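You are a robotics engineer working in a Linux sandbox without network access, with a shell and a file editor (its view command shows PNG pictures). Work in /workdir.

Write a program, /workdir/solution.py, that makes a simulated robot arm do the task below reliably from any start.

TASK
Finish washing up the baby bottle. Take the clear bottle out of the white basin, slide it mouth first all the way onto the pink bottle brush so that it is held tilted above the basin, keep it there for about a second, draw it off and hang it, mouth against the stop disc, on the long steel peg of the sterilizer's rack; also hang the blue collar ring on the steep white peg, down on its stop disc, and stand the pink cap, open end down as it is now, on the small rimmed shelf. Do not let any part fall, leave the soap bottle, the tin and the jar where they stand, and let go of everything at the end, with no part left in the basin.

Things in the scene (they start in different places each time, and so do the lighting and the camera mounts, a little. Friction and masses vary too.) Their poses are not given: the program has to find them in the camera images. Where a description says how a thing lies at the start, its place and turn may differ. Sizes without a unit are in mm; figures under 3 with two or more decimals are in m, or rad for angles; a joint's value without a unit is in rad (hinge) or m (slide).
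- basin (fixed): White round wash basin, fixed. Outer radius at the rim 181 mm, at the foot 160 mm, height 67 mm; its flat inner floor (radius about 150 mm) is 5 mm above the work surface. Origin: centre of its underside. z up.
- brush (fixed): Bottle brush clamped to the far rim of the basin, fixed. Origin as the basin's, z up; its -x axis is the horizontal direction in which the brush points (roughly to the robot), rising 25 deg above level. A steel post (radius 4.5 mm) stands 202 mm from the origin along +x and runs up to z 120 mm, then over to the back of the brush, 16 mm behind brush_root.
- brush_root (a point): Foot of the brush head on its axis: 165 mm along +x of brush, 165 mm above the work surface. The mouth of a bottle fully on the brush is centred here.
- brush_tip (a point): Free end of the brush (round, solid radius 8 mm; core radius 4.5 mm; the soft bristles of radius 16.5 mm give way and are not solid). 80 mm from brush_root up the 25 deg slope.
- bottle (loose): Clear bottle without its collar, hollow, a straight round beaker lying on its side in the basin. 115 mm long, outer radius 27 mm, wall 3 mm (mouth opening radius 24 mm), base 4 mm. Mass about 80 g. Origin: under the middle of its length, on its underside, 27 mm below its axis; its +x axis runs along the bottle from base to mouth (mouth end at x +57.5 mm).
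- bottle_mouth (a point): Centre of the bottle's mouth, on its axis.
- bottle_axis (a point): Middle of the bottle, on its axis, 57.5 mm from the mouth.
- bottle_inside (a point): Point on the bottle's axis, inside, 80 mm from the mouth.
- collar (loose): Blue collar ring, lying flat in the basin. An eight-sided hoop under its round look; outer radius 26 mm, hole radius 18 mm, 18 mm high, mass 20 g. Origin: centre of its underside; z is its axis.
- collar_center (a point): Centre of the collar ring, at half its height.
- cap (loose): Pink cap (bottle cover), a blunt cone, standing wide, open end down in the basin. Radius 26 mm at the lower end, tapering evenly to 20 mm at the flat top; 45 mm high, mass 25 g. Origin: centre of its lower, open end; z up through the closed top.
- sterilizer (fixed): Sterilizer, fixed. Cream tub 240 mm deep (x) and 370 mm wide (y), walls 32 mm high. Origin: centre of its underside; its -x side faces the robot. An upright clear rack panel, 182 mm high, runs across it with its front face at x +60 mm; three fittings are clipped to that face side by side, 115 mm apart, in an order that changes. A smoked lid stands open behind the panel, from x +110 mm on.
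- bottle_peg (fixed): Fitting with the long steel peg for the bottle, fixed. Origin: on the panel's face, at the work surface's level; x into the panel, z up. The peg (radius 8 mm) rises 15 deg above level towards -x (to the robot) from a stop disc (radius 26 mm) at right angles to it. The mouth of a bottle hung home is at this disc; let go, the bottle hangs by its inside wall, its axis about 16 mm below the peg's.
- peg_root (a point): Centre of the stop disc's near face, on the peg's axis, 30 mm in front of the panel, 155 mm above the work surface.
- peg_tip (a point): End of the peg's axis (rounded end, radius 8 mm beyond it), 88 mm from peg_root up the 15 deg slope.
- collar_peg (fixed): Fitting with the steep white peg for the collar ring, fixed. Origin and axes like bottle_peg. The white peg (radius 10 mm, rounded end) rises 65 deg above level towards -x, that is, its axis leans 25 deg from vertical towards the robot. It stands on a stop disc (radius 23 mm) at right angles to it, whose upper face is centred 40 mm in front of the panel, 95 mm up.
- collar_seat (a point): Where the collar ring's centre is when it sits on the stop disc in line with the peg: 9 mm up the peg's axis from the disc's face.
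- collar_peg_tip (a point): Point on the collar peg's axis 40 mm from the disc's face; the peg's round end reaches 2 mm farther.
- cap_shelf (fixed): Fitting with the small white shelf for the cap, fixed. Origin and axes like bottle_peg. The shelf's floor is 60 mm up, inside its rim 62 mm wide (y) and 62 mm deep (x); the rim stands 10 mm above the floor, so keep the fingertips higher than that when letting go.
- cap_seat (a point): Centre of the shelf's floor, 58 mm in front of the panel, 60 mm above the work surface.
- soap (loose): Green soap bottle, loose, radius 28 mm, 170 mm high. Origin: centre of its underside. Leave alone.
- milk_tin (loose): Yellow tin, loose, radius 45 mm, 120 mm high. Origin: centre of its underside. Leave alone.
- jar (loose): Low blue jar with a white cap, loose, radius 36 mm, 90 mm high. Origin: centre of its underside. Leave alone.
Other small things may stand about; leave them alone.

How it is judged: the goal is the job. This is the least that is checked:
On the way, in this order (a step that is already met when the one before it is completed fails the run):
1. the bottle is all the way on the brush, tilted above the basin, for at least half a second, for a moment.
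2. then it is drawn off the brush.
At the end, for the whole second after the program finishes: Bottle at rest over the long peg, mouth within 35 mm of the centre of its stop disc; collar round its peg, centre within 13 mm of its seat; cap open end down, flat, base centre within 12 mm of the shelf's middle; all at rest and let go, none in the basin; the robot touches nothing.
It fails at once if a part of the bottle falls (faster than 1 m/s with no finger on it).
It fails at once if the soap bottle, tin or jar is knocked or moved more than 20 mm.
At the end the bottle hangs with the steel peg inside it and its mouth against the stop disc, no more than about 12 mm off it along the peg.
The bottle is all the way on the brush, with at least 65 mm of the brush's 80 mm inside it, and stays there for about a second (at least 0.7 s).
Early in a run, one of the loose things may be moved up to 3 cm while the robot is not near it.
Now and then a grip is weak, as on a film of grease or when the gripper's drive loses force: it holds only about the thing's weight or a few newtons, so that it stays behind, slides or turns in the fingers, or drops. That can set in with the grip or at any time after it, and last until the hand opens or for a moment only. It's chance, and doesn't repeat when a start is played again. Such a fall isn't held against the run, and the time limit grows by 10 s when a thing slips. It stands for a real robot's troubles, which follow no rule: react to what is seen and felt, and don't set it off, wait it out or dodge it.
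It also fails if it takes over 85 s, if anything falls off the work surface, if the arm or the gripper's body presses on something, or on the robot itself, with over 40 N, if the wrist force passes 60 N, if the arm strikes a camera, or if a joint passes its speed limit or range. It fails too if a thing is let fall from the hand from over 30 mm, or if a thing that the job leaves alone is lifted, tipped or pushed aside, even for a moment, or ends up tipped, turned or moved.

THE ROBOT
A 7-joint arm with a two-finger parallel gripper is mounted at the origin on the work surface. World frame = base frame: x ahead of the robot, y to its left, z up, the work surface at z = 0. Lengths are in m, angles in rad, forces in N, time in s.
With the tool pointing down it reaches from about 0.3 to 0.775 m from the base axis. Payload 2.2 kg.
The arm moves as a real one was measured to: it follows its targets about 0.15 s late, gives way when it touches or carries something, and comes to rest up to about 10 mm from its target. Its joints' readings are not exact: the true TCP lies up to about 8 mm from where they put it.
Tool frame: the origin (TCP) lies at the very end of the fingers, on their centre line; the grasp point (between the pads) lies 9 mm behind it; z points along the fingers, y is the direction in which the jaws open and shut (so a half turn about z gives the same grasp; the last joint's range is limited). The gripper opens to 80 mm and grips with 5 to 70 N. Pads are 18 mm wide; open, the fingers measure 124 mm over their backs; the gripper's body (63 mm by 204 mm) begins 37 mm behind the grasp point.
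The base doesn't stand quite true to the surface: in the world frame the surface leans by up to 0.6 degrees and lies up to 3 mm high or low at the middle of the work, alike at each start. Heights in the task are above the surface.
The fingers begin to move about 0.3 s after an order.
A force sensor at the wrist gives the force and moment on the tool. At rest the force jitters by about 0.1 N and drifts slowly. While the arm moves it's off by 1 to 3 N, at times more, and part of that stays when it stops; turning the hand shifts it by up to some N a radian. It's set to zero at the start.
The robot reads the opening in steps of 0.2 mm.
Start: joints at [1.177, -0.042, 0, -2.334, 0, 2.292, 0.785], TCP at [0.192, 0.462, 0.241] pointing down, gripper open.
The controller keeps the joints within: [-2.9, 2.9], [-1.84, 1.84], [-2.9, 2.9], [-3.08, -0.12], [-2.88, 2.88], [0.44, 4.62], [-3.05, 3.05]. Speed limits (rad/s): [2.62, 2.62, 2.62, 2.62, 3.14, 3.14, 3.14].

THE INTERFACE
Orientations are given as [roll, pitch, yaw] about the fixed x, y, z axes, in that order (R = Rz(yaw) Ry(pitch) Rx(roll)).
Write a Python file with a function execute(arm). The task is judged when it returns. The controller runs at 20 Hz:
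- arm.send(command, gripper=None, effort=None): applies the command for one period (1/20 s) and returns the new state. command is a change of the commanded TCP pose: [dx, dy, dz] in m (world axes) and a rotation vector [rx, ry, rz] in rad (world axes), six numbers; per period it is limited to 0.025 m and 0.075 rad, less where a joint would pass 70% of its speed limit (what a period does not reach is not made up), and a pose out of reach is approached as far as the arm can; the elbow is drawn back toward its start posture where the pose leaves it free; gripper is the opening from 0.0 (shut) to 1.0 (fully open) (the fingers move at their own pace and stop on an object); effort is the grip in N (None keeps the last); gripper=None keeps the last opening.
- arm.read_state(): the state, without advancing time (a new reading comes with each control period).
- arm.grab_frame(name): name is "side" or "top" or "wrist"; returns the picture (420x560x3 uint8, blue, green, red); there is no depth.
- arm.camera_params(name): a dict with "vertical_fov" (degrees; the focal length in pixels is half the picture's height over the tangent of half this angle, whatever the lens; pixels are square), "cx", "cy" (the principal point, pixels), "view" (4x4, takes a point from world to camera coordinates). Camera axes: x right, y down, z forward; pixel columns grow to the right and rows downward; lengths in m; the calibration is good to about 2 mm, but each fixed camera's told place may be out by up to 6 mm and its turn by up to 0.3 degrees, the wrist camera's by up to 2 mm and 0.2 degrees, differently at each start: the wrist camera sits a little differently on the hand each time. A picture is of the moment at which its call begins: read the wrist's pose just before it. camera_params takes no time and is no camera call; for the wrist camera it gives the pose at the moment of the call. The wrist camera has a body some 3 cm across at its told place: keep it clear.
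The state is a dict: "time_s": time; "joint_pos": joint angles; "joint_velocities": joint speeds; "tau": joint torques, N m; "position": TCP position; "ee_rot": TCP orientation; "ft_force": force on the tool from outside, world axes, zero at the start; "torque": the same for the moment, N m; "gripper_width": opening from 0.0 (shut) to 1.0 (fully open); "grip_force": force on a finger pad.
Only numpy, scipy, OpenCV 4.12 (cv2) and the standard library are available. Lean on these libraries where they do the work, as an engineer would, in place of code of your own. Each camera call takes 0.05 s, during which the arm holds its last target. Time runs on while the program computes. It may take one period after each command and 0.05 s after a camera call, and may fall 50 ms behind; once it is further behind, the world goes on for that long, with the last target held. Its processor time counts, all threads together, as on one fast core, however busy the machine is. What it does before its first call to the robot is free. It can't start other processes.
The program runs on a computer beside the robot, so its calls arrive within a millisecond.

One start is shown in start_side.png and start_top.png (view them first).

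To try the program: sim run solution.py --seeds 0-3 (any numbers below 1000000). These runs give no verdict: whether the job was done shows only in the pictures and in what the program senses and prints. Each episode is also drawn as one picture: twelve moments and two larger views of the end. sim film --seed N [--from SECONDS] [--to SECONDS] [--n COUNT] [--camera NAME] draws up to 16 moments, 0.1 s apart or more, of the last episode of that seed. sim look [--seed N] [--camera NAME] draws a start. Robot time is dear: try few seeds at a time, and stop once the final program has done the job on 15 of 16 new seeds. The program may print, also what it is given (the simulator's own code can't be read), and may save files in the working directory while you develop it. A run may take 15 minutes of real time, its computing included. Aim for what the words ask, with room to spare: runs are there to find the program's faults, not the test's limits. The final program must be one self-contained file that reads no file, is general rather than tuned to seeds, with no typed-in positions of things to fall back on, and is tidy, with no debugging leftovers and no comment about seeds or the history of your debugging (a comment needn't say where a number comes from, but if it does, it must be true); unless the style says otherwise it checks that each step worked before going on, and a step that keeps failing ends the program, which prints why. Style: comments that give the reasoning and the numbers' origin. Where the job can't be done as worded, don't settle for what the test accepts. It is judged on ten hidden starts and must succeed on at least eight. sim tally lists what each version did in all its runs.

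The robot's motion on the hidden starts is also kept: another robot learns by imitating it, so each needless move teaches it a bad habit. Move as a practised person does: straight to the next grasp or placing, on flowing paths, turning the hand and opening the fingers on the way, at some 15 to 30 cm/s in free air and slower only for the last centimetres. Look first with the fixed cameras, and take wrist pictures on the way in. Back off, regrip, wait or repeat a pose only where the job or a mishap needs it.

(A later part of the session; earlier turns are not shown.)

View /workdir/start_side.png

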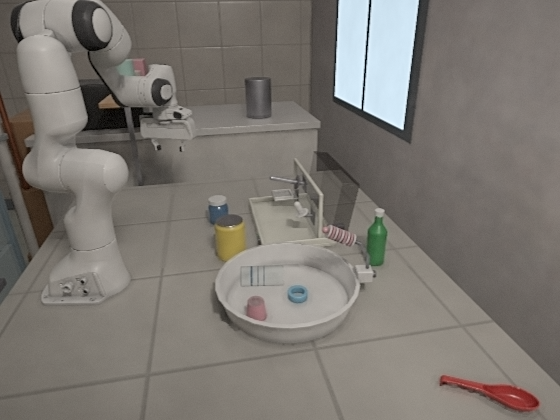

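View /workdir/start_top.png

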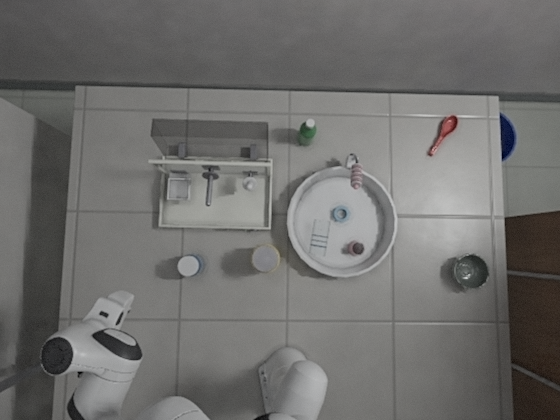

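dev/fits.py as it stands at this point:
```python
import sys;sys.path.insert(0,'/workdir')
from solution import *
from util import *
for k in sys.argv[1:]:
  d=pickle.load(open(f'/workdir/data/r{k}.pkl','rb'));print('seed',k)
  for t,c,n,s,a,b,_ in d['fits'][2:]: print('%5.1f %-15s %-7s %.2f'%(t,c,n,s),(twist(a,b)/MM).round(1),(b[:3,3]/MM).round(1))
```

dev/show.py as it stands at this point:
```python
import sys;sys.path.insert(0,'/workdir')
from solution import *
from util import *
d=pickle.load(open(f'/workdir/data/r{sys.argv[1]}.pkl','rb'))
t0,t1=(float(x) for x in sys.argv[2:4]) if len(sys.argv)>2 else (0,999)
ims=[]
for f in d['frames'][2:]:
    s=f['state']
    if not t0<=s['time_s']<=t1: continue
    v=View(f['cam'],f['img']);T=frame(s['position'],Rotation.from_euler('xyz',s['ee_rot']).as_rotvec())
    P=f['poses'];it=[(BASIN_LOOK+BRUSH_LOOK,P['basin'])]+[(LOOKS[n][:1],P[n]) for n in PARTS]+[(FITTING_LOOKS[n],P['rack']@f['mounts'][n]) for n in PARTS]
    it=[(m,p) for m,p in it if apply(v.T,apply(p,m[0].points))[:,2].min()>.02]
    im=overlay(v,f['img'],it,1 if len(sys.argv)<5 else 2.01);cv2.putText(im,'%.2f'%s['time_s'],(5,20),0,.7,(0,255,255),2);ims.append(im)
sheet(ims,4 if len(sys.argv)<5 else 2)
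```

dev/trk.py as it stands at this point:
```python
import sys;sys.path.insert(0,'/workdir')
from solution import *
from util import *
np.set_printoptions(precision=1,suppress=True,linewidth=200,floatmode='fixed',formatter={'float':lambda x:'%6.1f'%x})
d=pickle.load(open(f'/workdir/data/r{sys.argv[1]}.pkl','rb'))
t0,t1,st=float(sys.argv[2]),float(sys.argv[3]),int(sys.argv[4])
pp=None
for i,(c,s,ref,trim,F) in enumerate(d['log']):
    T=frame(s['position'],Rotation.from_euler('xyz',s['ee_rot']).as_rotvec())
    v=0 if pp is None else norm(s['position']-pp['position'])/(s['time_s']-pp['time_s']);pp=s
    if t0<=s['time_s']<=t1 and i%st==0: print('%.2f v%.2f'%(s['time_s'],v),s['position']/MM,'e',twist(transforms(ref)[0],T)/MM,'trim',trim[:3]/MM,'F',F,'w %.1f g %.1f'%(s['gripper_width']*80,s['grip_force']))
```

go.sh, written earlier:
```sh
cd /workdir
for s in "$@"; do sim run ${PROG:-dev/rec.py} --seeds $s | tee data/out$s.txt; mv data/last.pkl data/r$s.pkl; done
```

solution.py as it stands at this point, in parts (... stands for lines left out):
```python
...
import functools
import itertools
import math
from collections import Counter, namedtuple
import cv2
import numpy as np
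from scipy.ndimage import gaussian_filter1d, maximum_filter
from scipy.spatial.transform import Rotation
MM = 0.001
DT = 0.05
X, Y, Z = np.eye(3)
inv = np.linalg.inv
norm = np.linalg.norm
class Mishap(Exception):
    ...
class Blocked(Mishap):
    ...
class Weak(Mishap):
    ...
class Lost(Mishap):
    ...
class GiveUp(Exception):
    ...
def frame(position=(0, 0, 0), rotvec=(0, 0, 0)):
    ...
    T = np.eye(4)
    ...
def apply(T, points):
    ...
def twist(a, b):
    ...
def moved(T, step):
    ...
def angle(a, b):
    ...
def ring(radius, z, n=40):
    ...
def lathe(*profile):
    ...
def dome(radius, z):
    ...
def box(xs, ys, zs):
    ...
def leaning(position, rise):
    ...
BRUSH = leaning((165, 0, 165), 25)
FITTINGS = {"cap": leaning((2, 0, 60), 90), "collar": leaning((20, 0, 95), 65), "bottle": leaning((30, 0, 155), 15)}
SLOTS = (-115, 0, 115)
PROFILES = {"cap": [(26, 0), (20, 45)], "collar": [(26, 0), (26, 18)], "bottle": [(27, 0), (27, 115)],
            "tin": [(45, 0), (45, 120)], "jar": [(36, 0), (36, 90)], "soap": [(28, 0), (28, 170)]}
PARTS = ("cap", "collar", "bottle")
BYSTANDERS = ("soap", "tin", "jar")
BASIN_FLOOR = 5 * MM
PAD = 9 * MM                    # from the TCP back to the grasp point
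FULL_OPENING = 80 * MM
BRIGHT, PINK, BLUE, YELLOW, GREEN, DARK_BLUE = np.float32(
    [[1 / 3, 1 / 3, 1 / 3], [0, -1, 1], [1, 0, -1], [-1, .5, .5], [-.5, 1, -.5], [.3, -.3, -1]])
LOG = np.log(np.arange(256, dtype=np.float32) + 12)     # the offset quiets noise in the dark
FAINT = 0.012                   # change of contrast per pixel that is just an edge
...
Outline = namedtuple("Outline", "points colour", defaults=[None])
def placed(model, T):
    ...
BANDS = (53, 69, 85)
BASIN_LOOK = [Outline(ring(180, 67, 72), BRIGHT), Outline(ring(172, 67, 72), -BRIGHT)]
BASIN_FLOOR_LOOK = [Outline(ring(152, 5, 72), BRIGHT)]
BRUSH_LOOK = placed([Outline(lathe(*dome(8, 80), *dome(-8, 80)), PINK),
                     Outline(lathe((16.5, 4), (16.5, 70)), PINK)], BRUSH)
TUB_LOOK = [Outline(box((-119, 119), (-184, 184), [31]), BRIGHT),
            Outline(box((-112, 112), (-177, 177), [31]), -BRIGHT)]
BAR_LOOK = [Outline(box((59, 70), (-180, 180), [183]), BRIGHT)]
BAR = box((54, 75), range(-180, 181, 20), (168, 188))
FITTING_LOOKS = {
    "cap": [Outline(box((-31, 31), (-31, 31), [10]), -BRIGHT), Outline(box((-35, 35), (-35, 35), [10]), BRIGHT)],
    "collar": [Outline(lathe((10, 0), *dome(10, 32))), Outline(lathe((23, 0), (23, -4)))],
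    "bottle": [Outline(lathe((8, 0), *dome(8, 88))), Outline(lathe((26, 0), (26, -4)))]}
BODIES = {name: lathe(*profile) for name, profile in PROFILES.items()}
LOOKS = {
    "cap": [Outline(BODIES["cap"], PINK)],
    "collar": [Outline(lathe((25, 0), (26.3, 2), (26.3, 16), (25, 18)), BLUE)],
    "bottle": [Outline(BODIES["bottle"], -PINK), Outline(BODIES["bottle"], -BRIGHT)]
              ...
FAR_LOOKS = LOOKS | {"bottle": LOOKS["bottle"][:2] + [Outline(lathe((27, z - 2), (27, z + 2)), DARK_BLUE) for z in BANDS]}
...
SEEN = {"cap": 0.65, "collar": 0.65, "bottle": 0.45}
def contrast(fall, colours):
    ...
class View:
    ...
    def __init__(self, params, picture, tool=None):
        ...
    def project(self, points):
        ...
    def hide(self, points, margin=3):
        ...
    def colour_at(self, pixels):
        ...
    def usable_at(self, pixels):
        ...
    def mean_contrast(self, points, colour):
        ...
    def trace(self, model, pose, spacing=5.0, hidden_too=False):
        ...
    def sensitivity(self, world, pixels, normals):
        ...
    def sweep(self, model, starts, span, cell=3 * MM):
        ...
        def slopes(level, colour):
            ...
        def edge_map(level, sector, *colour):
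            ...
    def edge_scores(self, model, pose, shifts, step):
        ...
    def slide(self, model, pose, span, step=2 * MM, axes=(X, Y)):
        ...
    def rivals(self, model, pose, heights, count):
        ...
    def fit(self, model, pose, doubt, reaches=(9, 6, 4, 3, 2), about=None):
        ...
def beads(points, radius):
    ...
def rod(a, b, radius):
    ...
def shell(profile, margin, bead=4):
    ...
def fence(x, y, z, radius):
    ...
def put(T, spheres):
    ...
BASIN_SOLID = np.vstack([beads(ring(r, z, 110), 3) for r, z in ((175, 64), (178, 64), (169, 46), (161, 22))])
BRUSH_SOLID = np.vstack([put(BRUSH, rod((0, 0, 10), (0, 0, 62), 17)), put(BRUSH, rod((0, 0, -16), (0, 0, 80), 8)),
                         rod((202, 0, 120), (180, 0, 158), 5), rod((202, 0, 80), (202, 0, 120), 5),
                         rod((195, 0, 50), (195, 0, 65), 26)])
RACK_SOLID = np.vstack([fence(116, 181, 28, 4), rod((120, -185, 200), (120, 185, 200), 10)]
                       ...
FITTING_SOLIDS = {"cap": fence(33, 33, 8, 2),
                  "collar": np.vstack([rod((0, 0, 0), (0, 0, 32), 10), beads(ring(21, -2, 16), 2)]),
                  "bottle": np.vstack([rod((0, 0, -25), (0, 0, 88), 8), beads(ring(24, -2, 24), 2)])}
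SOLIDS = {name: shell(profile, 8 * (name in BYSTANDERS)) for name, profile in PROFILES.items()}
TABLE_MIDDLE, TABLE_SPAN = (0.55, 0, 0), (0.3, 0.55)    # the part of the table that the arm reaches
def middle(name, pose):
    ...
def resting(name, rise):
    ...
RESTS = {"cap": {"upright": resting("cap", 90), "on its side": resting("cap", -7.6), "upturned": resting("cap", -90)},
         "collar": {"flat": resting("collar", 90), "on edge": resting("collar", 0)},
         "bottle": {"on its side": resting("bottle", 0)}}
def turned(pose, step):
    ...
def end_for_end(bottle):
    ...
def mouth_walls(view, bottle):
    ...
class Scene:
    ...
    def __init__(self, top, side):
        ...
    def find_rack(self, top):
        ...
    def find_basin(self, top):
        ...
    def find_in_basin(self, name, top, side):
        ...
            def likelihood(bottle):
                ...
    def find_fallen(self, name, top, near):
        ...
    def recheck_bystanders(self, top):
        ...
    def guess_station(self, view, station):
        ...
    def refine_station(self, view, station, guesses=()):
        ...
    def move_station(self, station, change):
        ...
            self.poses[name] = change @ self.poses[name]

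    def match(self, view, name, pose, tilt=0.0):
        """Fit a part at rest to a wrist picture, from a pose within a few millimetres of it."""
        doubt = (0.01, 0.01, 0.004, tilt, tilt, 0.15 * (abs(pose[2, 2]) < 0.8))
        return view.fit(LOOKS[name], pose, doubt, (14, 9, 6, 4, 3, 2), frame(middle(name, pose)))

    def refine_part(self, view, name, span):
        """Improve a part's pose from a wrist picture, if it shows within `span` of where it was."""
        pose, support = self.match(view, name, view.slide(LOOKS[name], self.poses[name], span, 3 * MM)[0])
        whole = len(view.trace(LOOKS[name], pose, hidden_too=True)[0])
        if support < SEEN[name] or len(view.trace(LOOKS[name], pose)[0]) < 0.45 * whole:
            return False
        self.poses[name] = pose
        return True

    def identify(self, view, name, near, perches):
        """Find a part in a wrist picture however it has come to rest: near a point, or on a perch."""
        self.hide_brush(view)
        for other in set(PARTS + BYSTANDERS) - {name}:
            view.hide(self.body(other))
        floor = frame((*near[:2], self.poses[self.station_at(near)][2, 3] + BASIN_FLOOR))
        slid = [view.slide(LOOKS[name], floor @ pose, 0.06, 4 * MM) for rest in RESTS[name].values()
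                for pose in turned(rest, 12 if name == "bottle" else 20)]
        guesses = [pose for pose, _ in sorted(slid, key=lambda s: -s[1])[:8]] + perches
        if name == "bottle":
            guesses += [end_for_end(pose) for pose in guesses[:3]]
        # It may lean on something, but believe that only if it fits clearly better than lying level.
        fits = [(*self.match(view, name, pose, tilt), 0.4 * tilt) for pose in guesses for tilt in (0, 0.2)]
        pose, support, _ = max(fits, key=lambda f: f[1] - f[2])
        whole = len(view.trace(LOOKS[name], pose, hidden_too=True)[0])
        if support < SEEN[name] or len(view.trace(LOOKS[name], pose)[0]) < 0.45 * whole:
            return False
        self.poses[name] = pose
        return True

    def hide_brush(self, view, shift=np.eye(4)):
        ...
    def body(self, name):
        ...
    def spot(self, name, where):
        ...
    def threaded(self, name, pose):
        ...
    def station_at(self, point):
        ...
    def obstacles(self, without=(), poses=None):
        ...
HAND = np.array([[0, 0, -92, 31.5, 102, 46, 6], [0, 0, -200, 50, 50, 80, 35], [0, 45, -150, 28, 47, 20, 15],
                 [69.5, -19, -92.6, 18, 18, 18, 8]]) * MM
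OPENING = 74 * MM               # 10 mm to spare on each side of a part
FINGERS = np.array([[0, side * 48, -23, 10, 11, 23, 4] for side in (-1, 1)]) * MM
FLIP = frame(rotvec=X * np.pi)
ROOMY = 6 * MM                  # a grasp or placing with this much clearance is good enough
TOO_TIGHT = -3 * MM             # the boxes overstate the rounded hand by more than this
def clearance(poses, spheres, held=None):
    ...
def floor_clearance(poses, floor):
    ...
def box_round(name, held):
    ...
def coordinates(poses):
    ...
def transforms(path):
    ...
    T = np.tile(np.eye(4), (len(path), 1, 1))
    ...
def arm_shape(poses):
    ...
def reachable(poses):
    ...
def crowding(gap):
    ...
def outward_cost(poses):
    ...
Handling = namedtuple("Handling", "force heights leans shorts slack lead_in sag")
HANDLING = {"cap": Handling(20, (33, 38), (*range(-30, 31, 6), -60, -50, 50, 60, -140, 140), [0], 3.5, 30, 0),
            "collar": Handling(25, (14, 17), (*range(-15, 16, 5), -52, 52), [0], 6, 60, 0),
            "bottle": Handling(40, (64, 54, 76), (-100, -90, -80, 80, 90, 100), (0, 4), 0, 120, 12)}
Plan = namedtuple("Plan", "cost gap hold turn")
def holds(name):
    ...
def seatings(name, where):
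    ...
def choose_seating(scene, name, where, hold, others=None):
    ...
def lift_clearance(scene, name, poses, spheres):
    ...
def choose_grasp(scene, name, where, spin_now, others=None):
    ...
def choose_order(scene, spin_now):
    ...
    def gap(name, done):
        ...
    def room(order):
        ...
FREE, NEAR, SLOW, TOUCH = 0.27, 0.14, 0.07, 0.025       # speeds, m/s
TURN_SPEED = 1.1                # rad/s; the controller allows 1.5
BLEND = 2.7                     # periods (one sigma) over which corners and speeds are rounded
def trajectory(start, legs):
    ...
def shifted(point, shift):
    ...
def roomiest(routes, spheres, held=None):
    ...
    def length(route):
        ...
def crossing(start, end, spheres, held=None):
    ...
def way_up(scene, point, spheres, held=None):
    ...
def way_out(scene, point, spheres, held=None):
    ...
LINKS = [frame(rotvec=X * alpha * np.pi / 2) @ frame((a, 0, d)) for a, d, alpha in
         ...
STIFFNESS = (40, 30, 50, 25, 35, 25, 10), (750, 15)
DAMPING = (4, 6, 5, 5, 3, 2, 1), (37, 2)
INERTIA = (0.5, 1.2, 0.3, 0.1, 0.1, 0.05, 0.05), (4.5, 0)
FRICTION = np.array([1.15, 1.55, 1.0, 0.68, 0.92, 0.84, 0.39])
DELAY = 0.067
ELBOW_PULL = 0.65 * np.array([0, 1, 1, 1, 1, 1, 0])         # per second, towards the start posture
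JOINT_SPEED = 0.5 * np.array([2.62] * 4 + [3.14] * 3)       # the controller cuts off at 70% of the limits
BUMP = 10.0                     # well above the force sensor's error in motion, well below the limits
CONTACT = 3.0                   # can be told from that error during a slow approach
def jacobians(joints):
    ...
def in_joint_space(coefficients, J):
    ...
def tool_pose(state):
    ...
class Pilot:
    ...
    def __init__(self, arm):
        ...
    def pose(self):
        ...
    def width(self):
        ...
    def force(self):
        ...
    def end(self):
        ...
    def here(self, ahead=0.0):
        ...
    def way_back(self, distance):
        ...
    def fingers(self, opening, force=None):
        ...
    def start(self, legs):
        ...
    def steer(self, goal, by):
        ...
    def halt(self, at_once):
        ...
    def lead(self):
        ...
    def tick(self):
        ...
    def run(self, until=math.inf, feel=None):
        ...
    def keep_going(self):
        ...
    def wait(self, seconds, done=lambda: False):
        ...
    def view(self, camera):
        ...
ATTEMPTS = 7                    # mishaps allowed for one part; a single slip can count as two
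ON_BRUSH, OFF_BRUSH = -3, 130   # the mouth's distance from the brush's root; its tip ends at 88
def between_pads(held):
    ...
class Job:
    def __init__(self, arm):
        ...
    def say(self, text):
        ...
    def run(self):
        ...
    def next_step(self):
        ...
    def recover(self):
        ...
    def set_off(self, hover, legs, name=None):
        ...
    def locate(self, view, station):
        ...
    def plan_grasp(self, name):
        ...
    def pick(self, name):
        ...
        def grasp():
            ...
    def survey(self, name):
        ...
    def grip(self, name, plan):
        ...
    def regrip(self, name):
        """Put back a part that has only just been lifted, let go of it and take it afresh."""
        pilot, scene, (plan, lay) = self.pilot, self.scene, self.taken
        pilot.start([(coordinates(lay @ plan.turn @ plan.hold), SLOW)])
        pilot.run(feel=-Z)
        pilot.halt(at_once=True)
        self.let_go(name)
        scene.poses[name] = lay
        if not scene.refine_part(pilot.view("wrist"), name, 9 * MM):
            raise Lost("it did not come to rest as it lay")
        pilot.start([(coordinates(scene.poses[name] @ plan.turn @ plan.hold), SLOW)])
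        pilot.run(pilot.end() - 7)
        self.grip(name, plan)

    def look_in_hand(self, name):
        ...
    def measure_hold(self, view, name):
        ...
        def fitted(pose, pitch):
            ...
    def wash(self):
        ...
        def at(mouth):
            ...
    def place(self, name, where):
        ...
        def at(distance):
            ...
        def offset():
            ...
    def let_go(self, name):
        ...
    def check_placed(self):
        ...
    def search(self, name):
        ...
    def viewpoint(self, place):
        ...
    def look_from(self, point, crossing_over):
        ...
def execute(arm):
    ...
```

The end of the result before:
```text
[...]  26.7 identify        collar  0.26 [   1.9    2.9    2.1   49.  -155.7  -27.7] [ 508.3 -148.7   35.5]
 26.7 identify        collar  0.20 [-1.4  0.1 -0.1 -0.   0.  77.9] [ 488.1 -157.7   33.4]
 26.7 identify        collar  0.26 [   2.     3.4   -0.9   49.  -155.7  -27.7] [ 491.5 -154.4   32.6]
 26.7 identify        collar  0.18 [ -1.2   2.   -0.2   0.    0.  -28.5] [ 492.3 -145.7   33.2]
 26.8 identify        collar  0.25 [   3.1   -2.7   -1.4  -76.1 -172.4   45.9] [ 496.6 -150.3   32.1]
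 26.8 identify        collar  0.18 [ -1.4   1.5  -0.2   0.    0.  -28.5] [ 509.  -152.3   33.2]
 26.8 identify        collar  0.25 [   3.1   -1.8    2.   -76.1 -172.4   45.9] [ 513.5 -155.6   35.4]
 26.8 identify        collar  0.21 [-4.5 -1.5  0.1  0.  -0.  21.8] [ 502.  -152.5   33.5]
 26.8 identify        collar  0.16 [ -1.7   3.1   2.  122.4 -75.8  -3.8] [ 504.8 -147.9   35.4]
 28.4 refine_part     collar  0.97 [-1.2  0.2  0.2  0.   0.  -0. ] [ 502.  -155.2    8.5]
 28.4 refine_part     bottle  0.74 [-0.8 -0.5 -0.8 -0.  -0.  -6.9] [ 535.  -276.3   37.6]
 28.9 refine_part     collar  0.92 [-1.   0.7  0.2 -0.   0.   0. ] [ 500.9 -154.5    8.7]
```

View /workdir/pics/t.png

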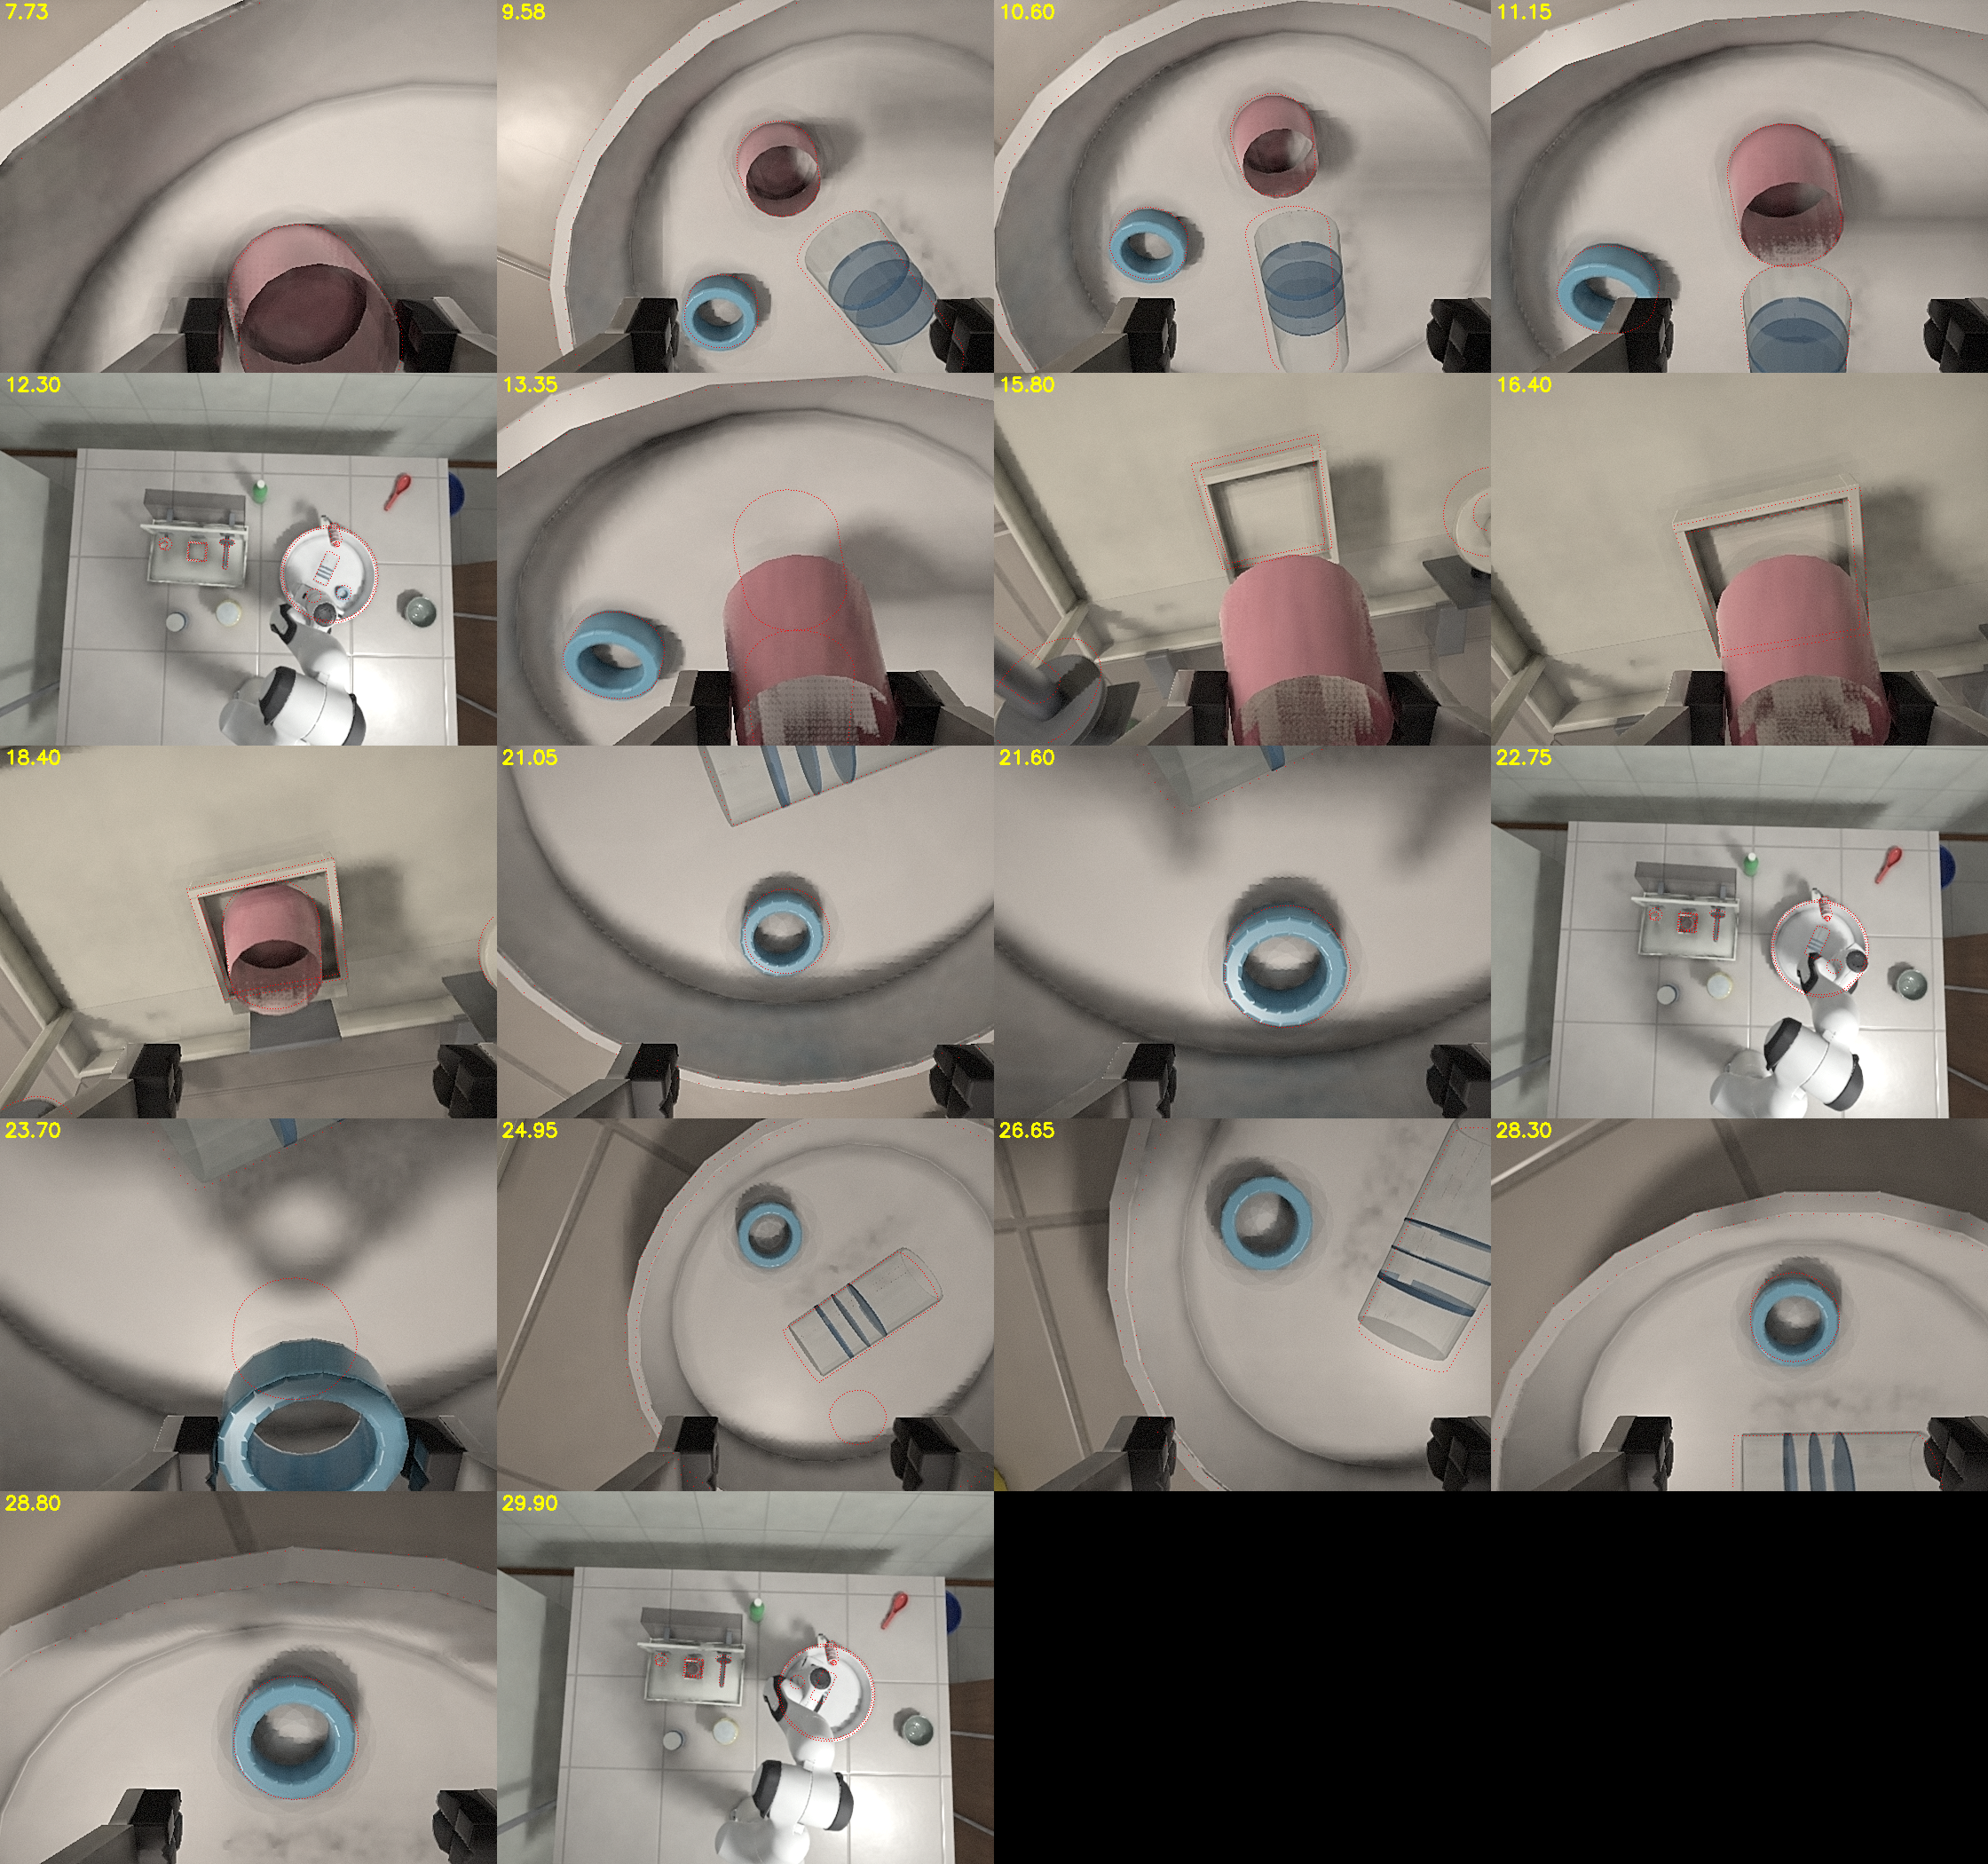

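```bash
cd /workdir && python3 - <<'E'
s=open('solution.py').read()
def rep(a,b,n=1):
    global s
    assert s.count(a)==n,(s.count(a),a)
    s=s.replace(a,b)
rep('''        pose, support = self.match(view, name, view.slide(LOOKS[name], self.poses[name], span, 3 * MM)[0])
        whole = len(view.trace(LOOKS[name], pose, hidden_too=True)[0])
        if support < SEEN[name] or len(view.trace(LOOKS[name], pose)[0]) < 0.45 * whole:
            return False
        self.poses[name] = pose
        return True
''','''        start, _ = view.slide(LOOKS[name], self.poses[name], span, 3 * MM)
        return self.accept(view, name, *self.match(view, name, start), share)

    def accept(self, view, name, pose, support, share=0.45):
        """Believe a part's fitted pose if it lies on edges and this share of its outline is in view."""
        seen, whole = (len(view.trace(LOOKS[name], pose, hidden_too=both)[0]) for both in (False, True))
        if support < SEEN[name] or seen < share * whole:
            return False
        self.poses[name] = pose
        return True
''')
rep("def refine_part(self, view, name, span):","def refine_part(self, view, name, span, share=0.45):")
rep('''        whole = len(view.trace(LOOKS[name], pose, hidden_too=True)[0])
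        if support < SEEN[name] or len(view.trace(LOOKS[name], pose)[0]) < 0.45 * whole:
            return False
        self.poses[name] = pose
        return True
''','''        return self.accept(view, name, pose, support)
''')
rep('''name, 9 * MM):
            raise Lost("it did not''','''name, 9 * MM, share=0.25):
            raise Lost("it did not''')
open('solution.py','w').write(s)
E
printf 'cap 2.0 drop\nbottle 0.4 weak\nbottle 2.8 drop\n' > dev/inject.txt; bash dev/go.sh 9
```

```text
seed 9: ran (16.69 s, 0.89 s of it while the program computed)
  peaks (forces smoothed over 0.04 s; joint_speed as a share of its limit): {'wrist_N': 3.05, 'joint_speed': 0.47}
  printed:
          INJECT drop at 7.9 [ 0.534 -0.02   0.249]
      8.2 s  cap: the grip has gone slack
      8.8 s  cap: it slipped out of the fingers
     15.2 s  cap: found
    Stopped: the hand has no room to take the cap as it lies.
seed 9 drawn, picture: /workdir/pics/film_41_9.png
1 run
```

```bash
cd /workdir/dev; python3 fits.py 9 | awk '$1>8.8' | sort -k1,1n -k4,4nr | awk 'c[$1]++<3'; python3 show.py 9 8 30 big
```

View /workdir/pics/t.png

```text
seed 9
 10.3 identify        cap     0.07 [-6.4 -1.4  0.8  0.  -0.  57.7] [451.4 133.4  32. ]
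 10.3 identify        cap     0.06 [ -6.3  -1.4   0.5   6.9 -13.1  51.4] [451.6 133.4  31.7]
 10.3 identify        cap     0.03 [-1.8  1.9 -0.  -5.1  5.2 27.3] [499.3 144.4  31.2]
 10.4 identify        cap     0.05 [ 1.   1.5 -2.1 91.7 24.9 44.2] [485.  114.4  29.1]
 10.4 identify        cap     0.04 [-4.3 -0.1  0.6  0.   0.   0. ] [475.9 138.7  51. ]
 10.4 identify        cap     0.03 [ -4.    6.3  -0.    8.3 -11.1 -13.8] [455.2 133.5  31.2]
 15.2 refine_station  basin   0.55 [ 0.2  0.1  1.1  0.  -0.   0. ] [ 515.4 -194.3    2.1]
 15.2 refine_station  basin   0.51 [ 2.7  2.2 -0.4 -0.   0.  -0. ] [ 513.9 -194.2    0.7]
 15.2 refine_station  basin   0.43 [-0.9  1.1 -0.1 -0.   0.  -0. ] [ 524.3 -203.2    1. ]
 15.3 identify        cap     0.92 [ -2.1   5.6  -1.5  -0.   -0.  214.9] [684.3 -63.3  30.4]
 15.3 identify        cap     0.92 [ -2.3   5.5  -1.7 -95.4 -22.5 200.1] [684.1 -63.4  30.2]
 15.3 identify        cap     0.88 [  -0.9   -1.7   -1.4    0.    -0.  -121.2] [684.2 -63.   30.4]
```

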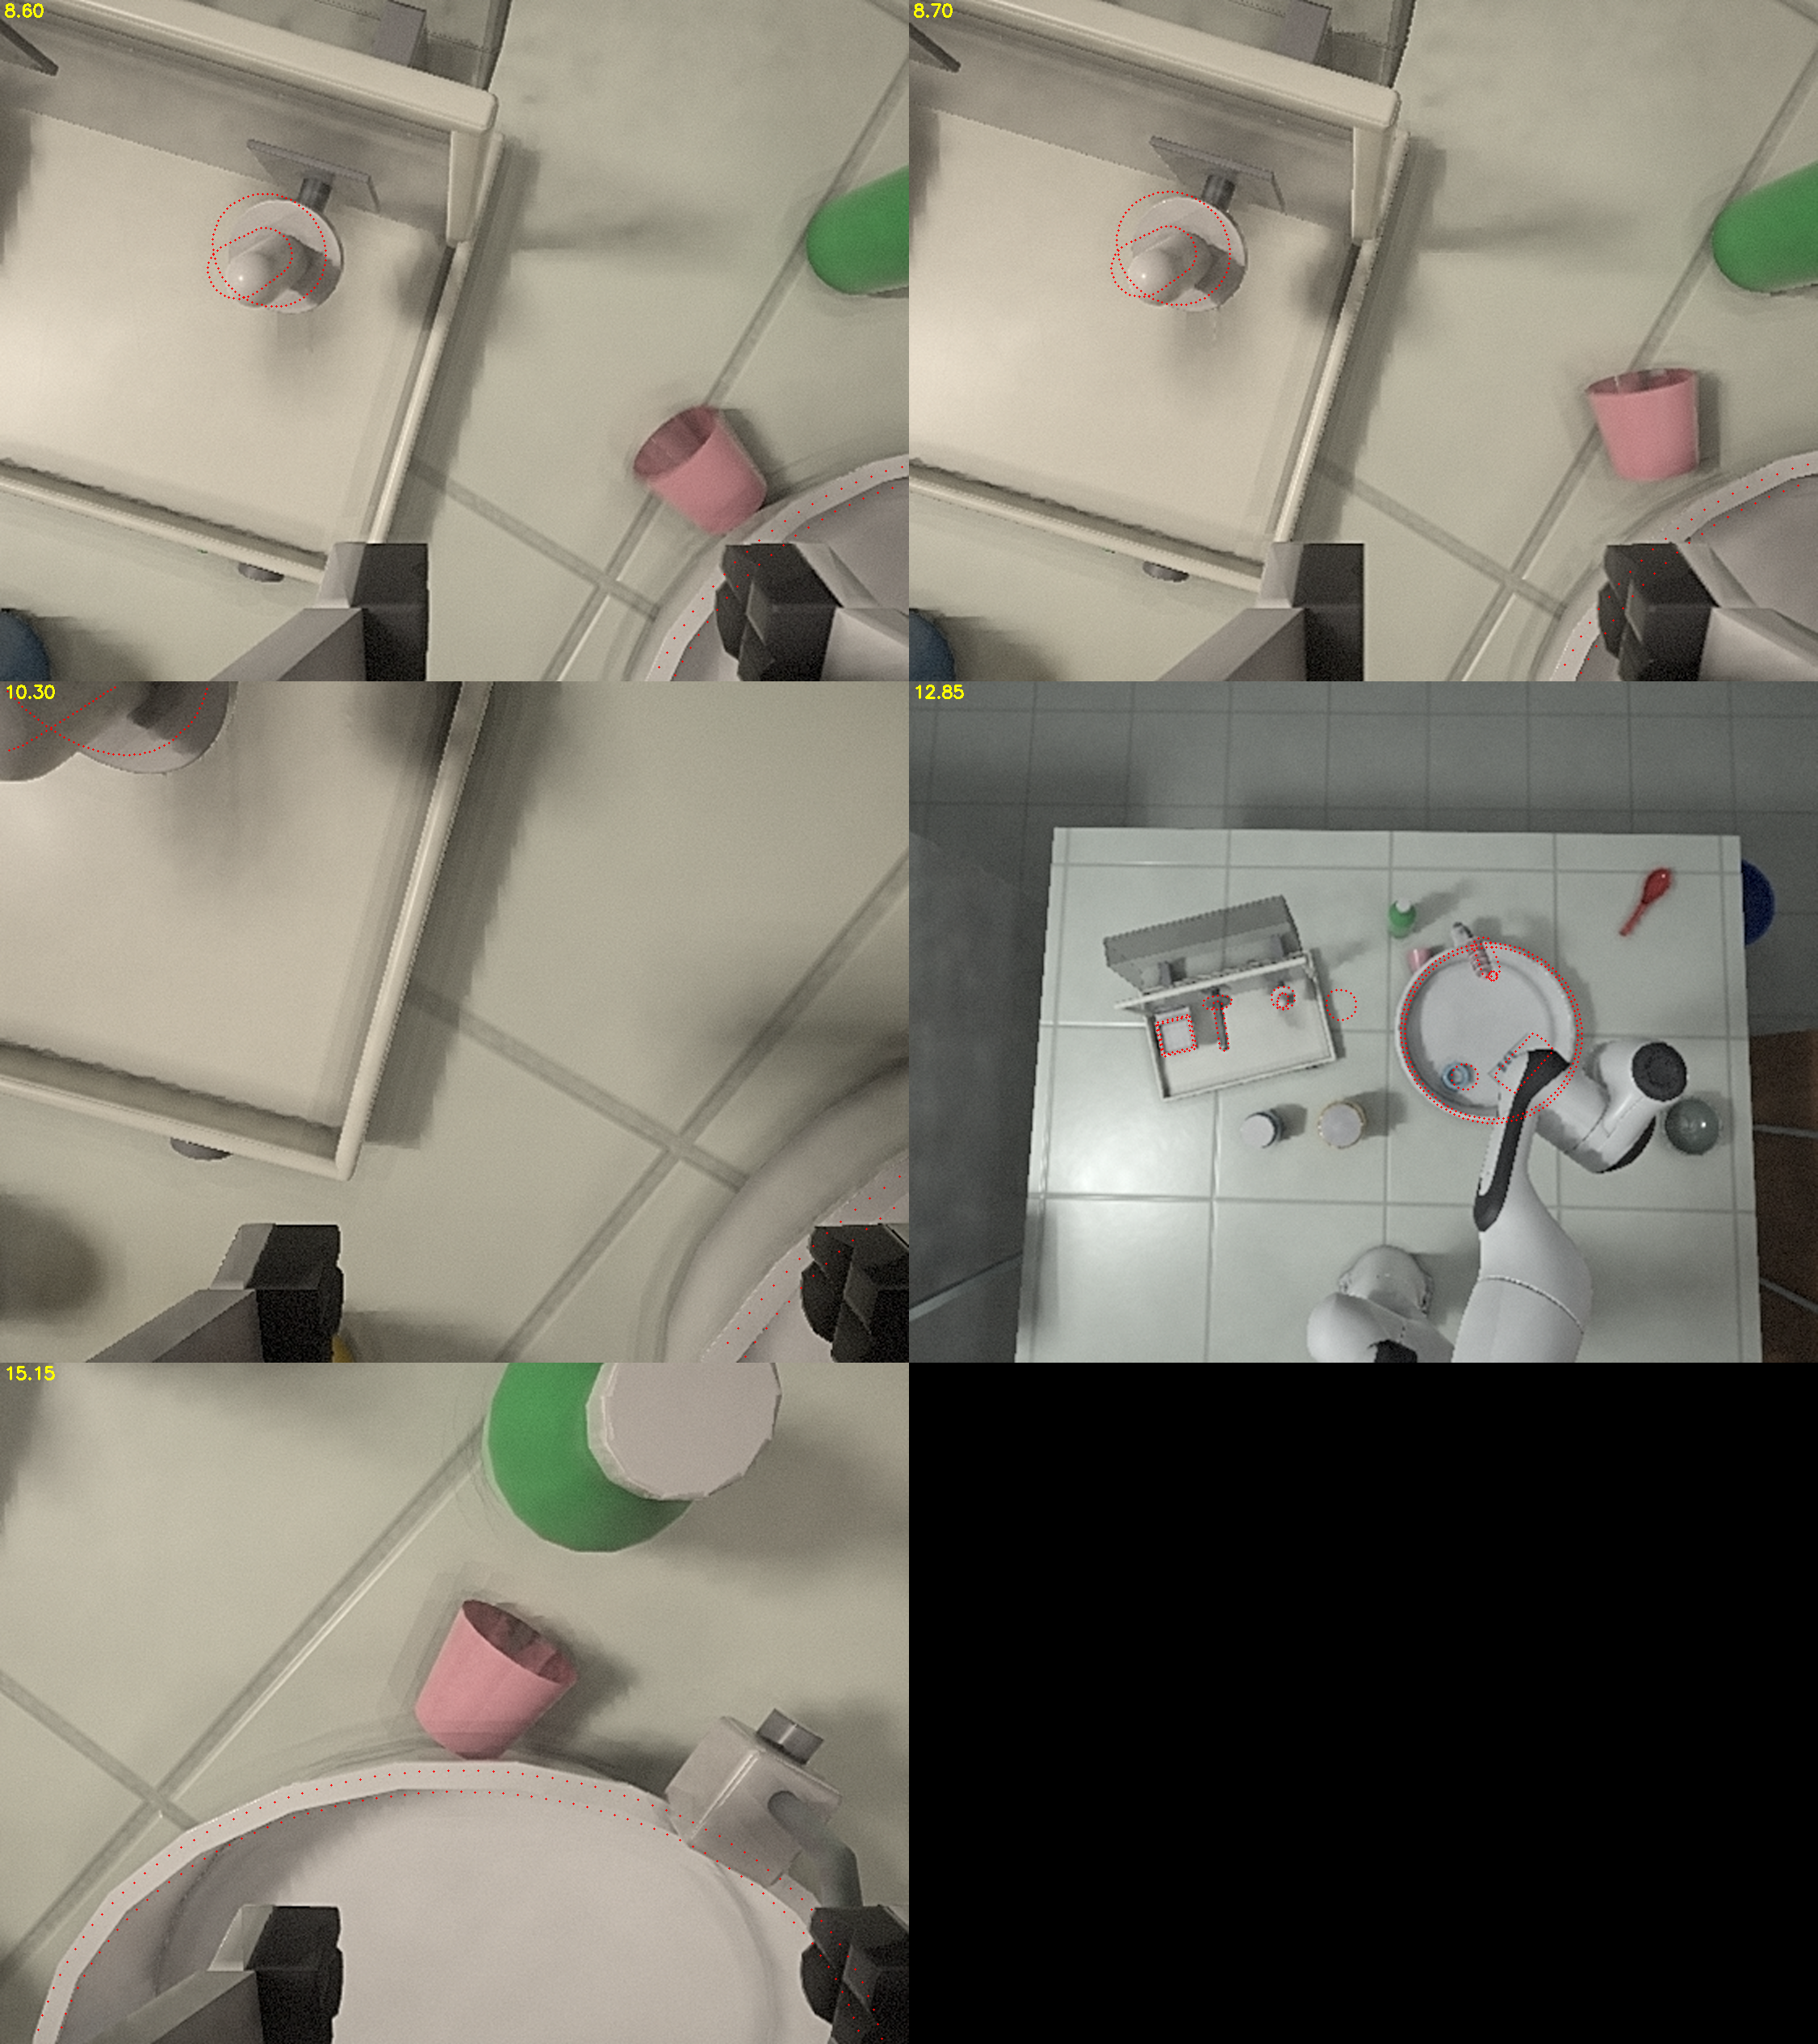

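```bash
cd /workdir && printf 'cap 1.1 drop\nbottle 0.4 weak\nbottle 3.0 drop\n' > dev/inject.txt; bash dev/go.sh 11
```

```text
seed 11: ran (52.05 s, 1.4 s of it while the program computed)
  peaks (forces smoothed over 0.04 s; joint_speed as a share of its limit): {'wrist_N': 5.4, 'joint_speed': 0.52}
  printed:
          INJECT drop at 6.9 [ 0.539 -0.127  0.121]
      7.2 s  cap: the grip has gone slack
      7.8 s  cap: it slipped out of the fingers
      9.1 s  cap: found
          touch cap [ 0.7 -0.8  0.8] [ 0.2 -0.6  3.2]
     17.7 s  cap: in place
          touch collar [-0.6 -0.6  0.2] [-5.8 -2.5 10. ]
     27.3 s  collar: in place
          INJECT weak at 31.3 [ 0.427 -0.17   0.026]
     31.4 s  bottle: the grip has gone slack
          touch bottle [-169.1 -354.   131.1] [-1.5  0.1  4.9]
          INJECT drop at 34.1 [ 0.426 -0.17   0.033]
     34.4 s  bottle: the grip has gone slack
     34.9 s  bottle: it slipped out of the fingers
     36.2 s  bottle: found
     39.1 s  bottle: the grip has gone slack
          touch bottle [-165.3 -354.   133.3] [-0.7  0.1  3.5]
     44.9 s  bottle: washed, 84 mm onto the brush
          touch bottle [-13.1  -0.4  -2.2] [-3.4 -0.7  1.3]
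     50.6 s  bottle: in place
     50.6 s  all done
seed 11 drawn, picture: /workdir/pics/film_42_11.png
1 run
```

```bash
cd /workdir/dev; python3 trk.py 11 38.4 41.8 1 | cut -c1-36,125-;python3 trk.py 11 31 34.3 2 | cut -c1-36,125-
```

```text
38.43 v0.02 [ 426.8 -166.4   26.4] e1    0.2] w 74.1 g 0.0
38.48 v0.01 [ 426.7 -166.3   25.9] e1    0.0] w 74.1 g 0.0
38.53 v0.01 [ 426.7 -166.2   25.6] e2   -0.1] w 74.1 g 0.0
38.58 v0.00 [ 426.6 -166.2   25.4] e1    0.3] w 74.1 g 0.0
38.63 v0.00 [ 426.6 -166.2   25.2] e1    0.3] w 74.1 g 0.0
38.68 v0.00 [ 426.6 -166.3   25.0] e1    0.6] w 74.1 g 0.0
38.73 v0.00 [ 426.6 -166.3   24.8] e1    0.2] w 71.9 g 0.0
38.83 v0.00 [ 426.6 -166.3   24.6] e3    0.1] w 63.3 g 0.0
38.88 v0.00 [ 426.6 -166.3   24.6] e1    0.4] w 58.3 g 0.0
38.93 v0.00 [ 426.6 -166.3   24.6] e1    0.3] w 53.5 g 27.7
38.98 v0.00 [ 426.7 -166.3   24.6] e1    0.4] w 53.3 g 40.0
39.03 v0.00 [ 426.7 -166.3   24.6] e0    0.4] w 53.3 g 40.0
39.08 v0.00 [ 426.7 -166.3   24.6] e0    0.3] w 52.6 g 39.7
39.13 v0.00 [ 426.7 -166.3   24.6] e4    0.3] w 52.2 g 7.1
39.18 v0.00 [ 426.8 -166.3   24.7] e3    0.2] w 52.2 g 3.7
39.23 v0.01 [ 427.2 -166.5   25.3] e3   -0.5] w 52.2 g 3.5
39.28 v0.02 [ 427.8 -166.7   26.3] e0   -0.5] w 52.2 g 3.4
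39.33 v0.02 [ 428.3 -166.9   27.3] e3    0.2] w 52.2 g 3.4
39.38 v0.01 [ 428.2 -167.0   27.9] e3    0.4] w 52.2 g 3.4
39.43 v0.01 [ 427.9 -167.0   28.2] e0   -0.1] w 52.0 g 40.0
39.48 v0.01 [ 427.6 -166.9   28.2] e1   -0.9] w 52.0 g 40.0
39.53 v0.00 [ 427.5 -166.7   28.3] e1   -1.0] w 52.0 g 40.0
39.58 v0.00 [ 427.5 -166.5   28.3] e1   -0.9] w 52.0 g 40.0
39.63 v0.00 [ 427.4 -166.4   28.3] e0   -0.8] w 52.0 g 40.0
39.68 v0.00 [ 427.4 -166.2   28.2] e1   -0.6] w 52.0 g 40.0
39.73 v0.00 [ 427.3 -166.1   28.1] e1   -0.5] w 52.0 g 40.0
39.78 v0.00 [ 427.3 -166.1   28.1] e0   -0.5] w 52.0 g 40.0
39.83 v0.00 [ 427.3 -166.1   28.1] e0   -0.4] w 52.0 g 40.0
39.88 v0.00 [ 427.2 -166.1   28.1] e0   -0.4] w 52.0 g 40.0
39.93 v0.00 [ 427.2 -166.0   28.0] e0   -0.1] w 52.0 g 40.0
39.98 v0.00 [ 427.4 -166.1   27.9] e1    1.9] w 52.0 g 40.0
40.03 v0.01 [ 427.7 -166.2   27.9] e4    2.4] w 52.0 g 40.0
40.08 v0.00 [ 427.9 -166.2   27.9] e1    3.5] w 52.0 g 40.0
40.13 v0.00 [ 428.1 -166.3   27.9] e4    3.7] w 52.0 g 40.0
40.18 v0.00 [ 428.1 -166.3   27.9] e1    2.5] w 52.0 g 40.0
40.23 v0.00 [ 428.1 -166.3   28.0] e0    1.7] w 52.0 g 40.0
40.28 v0.00 [ 428.1 -166.3   28.0] e0    1.0] w 52.0 g 40.0
40.33 v0.00 [ 428.2 -166.3   28.0] e1    0.3] w 52.0 g 40.0
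40.38 v0.00 [ 428.2 -166.2   28.0] e2    0.3] w 54.2 g 0.0
40.43 v0.00 [ 428.2 -166.1   27.8] e0   -0.0] w 58.3 g 0.0
40.53 v0.00 [ 428.1 -165.8   27.6] e3   -0.2] w 67.6 g 0.0
40.58 v0.00 [ 428.1 -165.8   27.5] e3   -0.3] w 71.7 g 0.0
40.63 v0.00 [ 428.0 -165.8   27.4] e2    0.0] w 73.2 g 0.0
40.68 v0.00 [ 427.9 -165.8   27.4] e3    0.0] w 73.7 g 0.0
40.73 v0.00 [ 427.9 -165.8   27.2] e2    0.2] w 73.9 g 0.0
40.78 v0.00 [ 427.8 -165.8   27.1] e0    0.1] w 73.9 g 0.0
40.83 v0.00 [ 427.7 -165.7   26.9] e2    0.1] w 74.1 g 0.0
40.88 v0.01 [ 427.6 -165.5   26.7] e2    0.2] w 74.1 g 0.0
40.93 v0.01 [ 427.3 -165.3   26.5] e1    0.3] w 74.1 g 0.0
40.98 v0.01 [ 427.1 -165.0   26.3] e0    0.3] w 74.1 g 0.0
41.03 v0.01 [ 426.8 -164.8   26.1] e0    0.3] w 74.1 g 0.0
41.08 v0.01 [ 426.6 -164.7   26.0] e1    0.1] w 74.1 g 0.0
41.13 v0.00 [ 426.5 -164.6   25.9] e0    0.3] w 74.1 g 0.0
41.18 v0.00 [ 426.4 -164.5   25.9] e1    0.2] w 74.1 g 0.0
41.23 v0.00 [ 426.4 -164.5   25.9] e3    0.1] w 71.9 g 0.0
41.33 v0.00 [ 426.4 -164.6   26.0] e2   -0.0] w 63.3 g 0.0
41.38 v0.00 [ 426.5 -164.6   26.0] e2    0.2] w 58.3 g 0.2
41.43 v0.00 [ 426.5 -164.5   26.0] e1    0.2] w 53.5 g 24.5
41.48 v0.00 [ 426.5 -164.5   26.0] e3   -0.1] w 53.1 g 40.0
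41.53 v0.00 [ 426.5 -164.5   26.0] e0   -0.4] w 53.1 g 40.0
41.58 v0.00 [ 426.5 -164.5   26.0] e2   -0.3] w 53.1 g 40.0
41.63 v0.00 [ 426.5 -164.6   26.1] e1   -0.4] w 53.1 g 40.0
41.68 v0.00 [ 426.5 -164.7   26.1] e2   -0.6] w 53.1 g 40.0
41.73 v0.01 [ 426.6 -164.9   26.8] e1   -1.0] w 53.1 g 40.0
41.78 v0.04 [ 426.6 -165.2   28.6] e3   -1.7] w 53.1 g 40.0
31.09 v0.00 [ 426.7 -169.2   24.6] e2    0.0] w 63.3 g 0.0
31.19 v0.00 [ 426.7 -169.2   24.6] e1    0.4] w 53.7 g 33.2
31.29 v0.00 [ 426.7 -169.3   24.6] e0   -0.0] w 53.3 g 40.0
31.39 v0.00 [ 426.9 -169.4   24.7] e1   -0.2] w 53.9 g 5.0
31.49 v0.03 [ 427.5 -169.5   26.8] e0   -1.9] w 53.9 g 5.0
31.59 v0.03 [ 427.8 -169.3   30.0] e2   -0.6] w 53.9 g 5.0
31.69 v0.01 [ 427.5 -169.5   30.9] e0   -0.6] w 53.9 g 5.0
31.79 v0.00 [ 427.3 -169.7   30.8] e0   -0.9] w 53.9 g 5.0
31.89 v0.00 [ 427.2 -169.7   30.7] e1   -1.0] w 53.9 g 5.0
31.99 v0.00 [ 427.2 -169.7   30.6] e2   -0.9] w 53.9 g 5.0
32.09 v0.00 [ 426.9 -169.7   30.3] e1   -0.9] w 53.9 g 5.0
32.19 v0.02 [ 426.4 -169.8   28.8] e3   -0.3] w 53.9 g 5.0
32.29 v0.03 [ 426.4 -170.0   26.1] e5   -0.6] w 53.9 g 5.0
32.39 v0.01 [ 426.3 -170.0   24.3] e5   -1.1] w 53.9 g 5.0
32.49 v0.00 [ 426.7 -170.2   24.5] e3    1.2] w 53.9 g 5.0
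32.59 v0.00 [ 426.7 -170.2   24.4] e4    1.7] w 53.9 g 5.0
32.69 v0.00 [ 426.7 -170.2   24.4] e4    3.3] w 53.9 g 5.0
32.79 v0.00 [ 426.6 -170.2   24.3] e0   -0.1] w 60.2 g 0.0
32.94 v0.00 [ 426.5 -170.3   24.2] e0    0.1] w 72.6 g 0.0
33.04 v0.00 [ 426.5 -170.3   24.1] e1    0.1] w 73.9 g 0.0
33.14 v0.00 [ 426.5 -170.3   24.1] e1    0.1] w 73.9 g 0.0
33.24 v0.00 [ 426.5 -170.3   24.0] e1    0.1] w 74.1 g 0.0
33.34 v0.00 [ 426.4 -170.4   24.0] e1   -0.2] w 74.1 g 0.0
33.44 v0.00 [ 426.4 -170.4   24.0] e1    0.0] w 74.1 g 0.0
33.54 v0.00 [ 426.4 -170.4   23.9] e1   -0.2] w 74.1 g 0.0
33.69 v0.00 [ 426.4 -170.5   24.0] e1    0.1] w 63.3 g 0.0
33.79 v0.00 [ 426.5 -170.5   24.2] e0   -0.1] w 53.7 g 33.0
33.89 v0.00 [ 426.6 -170.4   24.2] e0   -0.8] w 53.3 g 40.0
33.99 v0.02 [ 427.4 -170.5   25.5] e1   -1.1] w 53.3 g 40.0
34.09 v0.05 [ 427.4 -170.3   29.9] e4   -1.2] w 53.3 g 40.0
34.19 v0.09 [ 426.7 -169.7   38.1] e5   -1.4] w 53.3 g 40.0
34.29 v0.12 [ 426.4 -168.8   49.7] e4   -1.0] w 53.3 g 40.0
```

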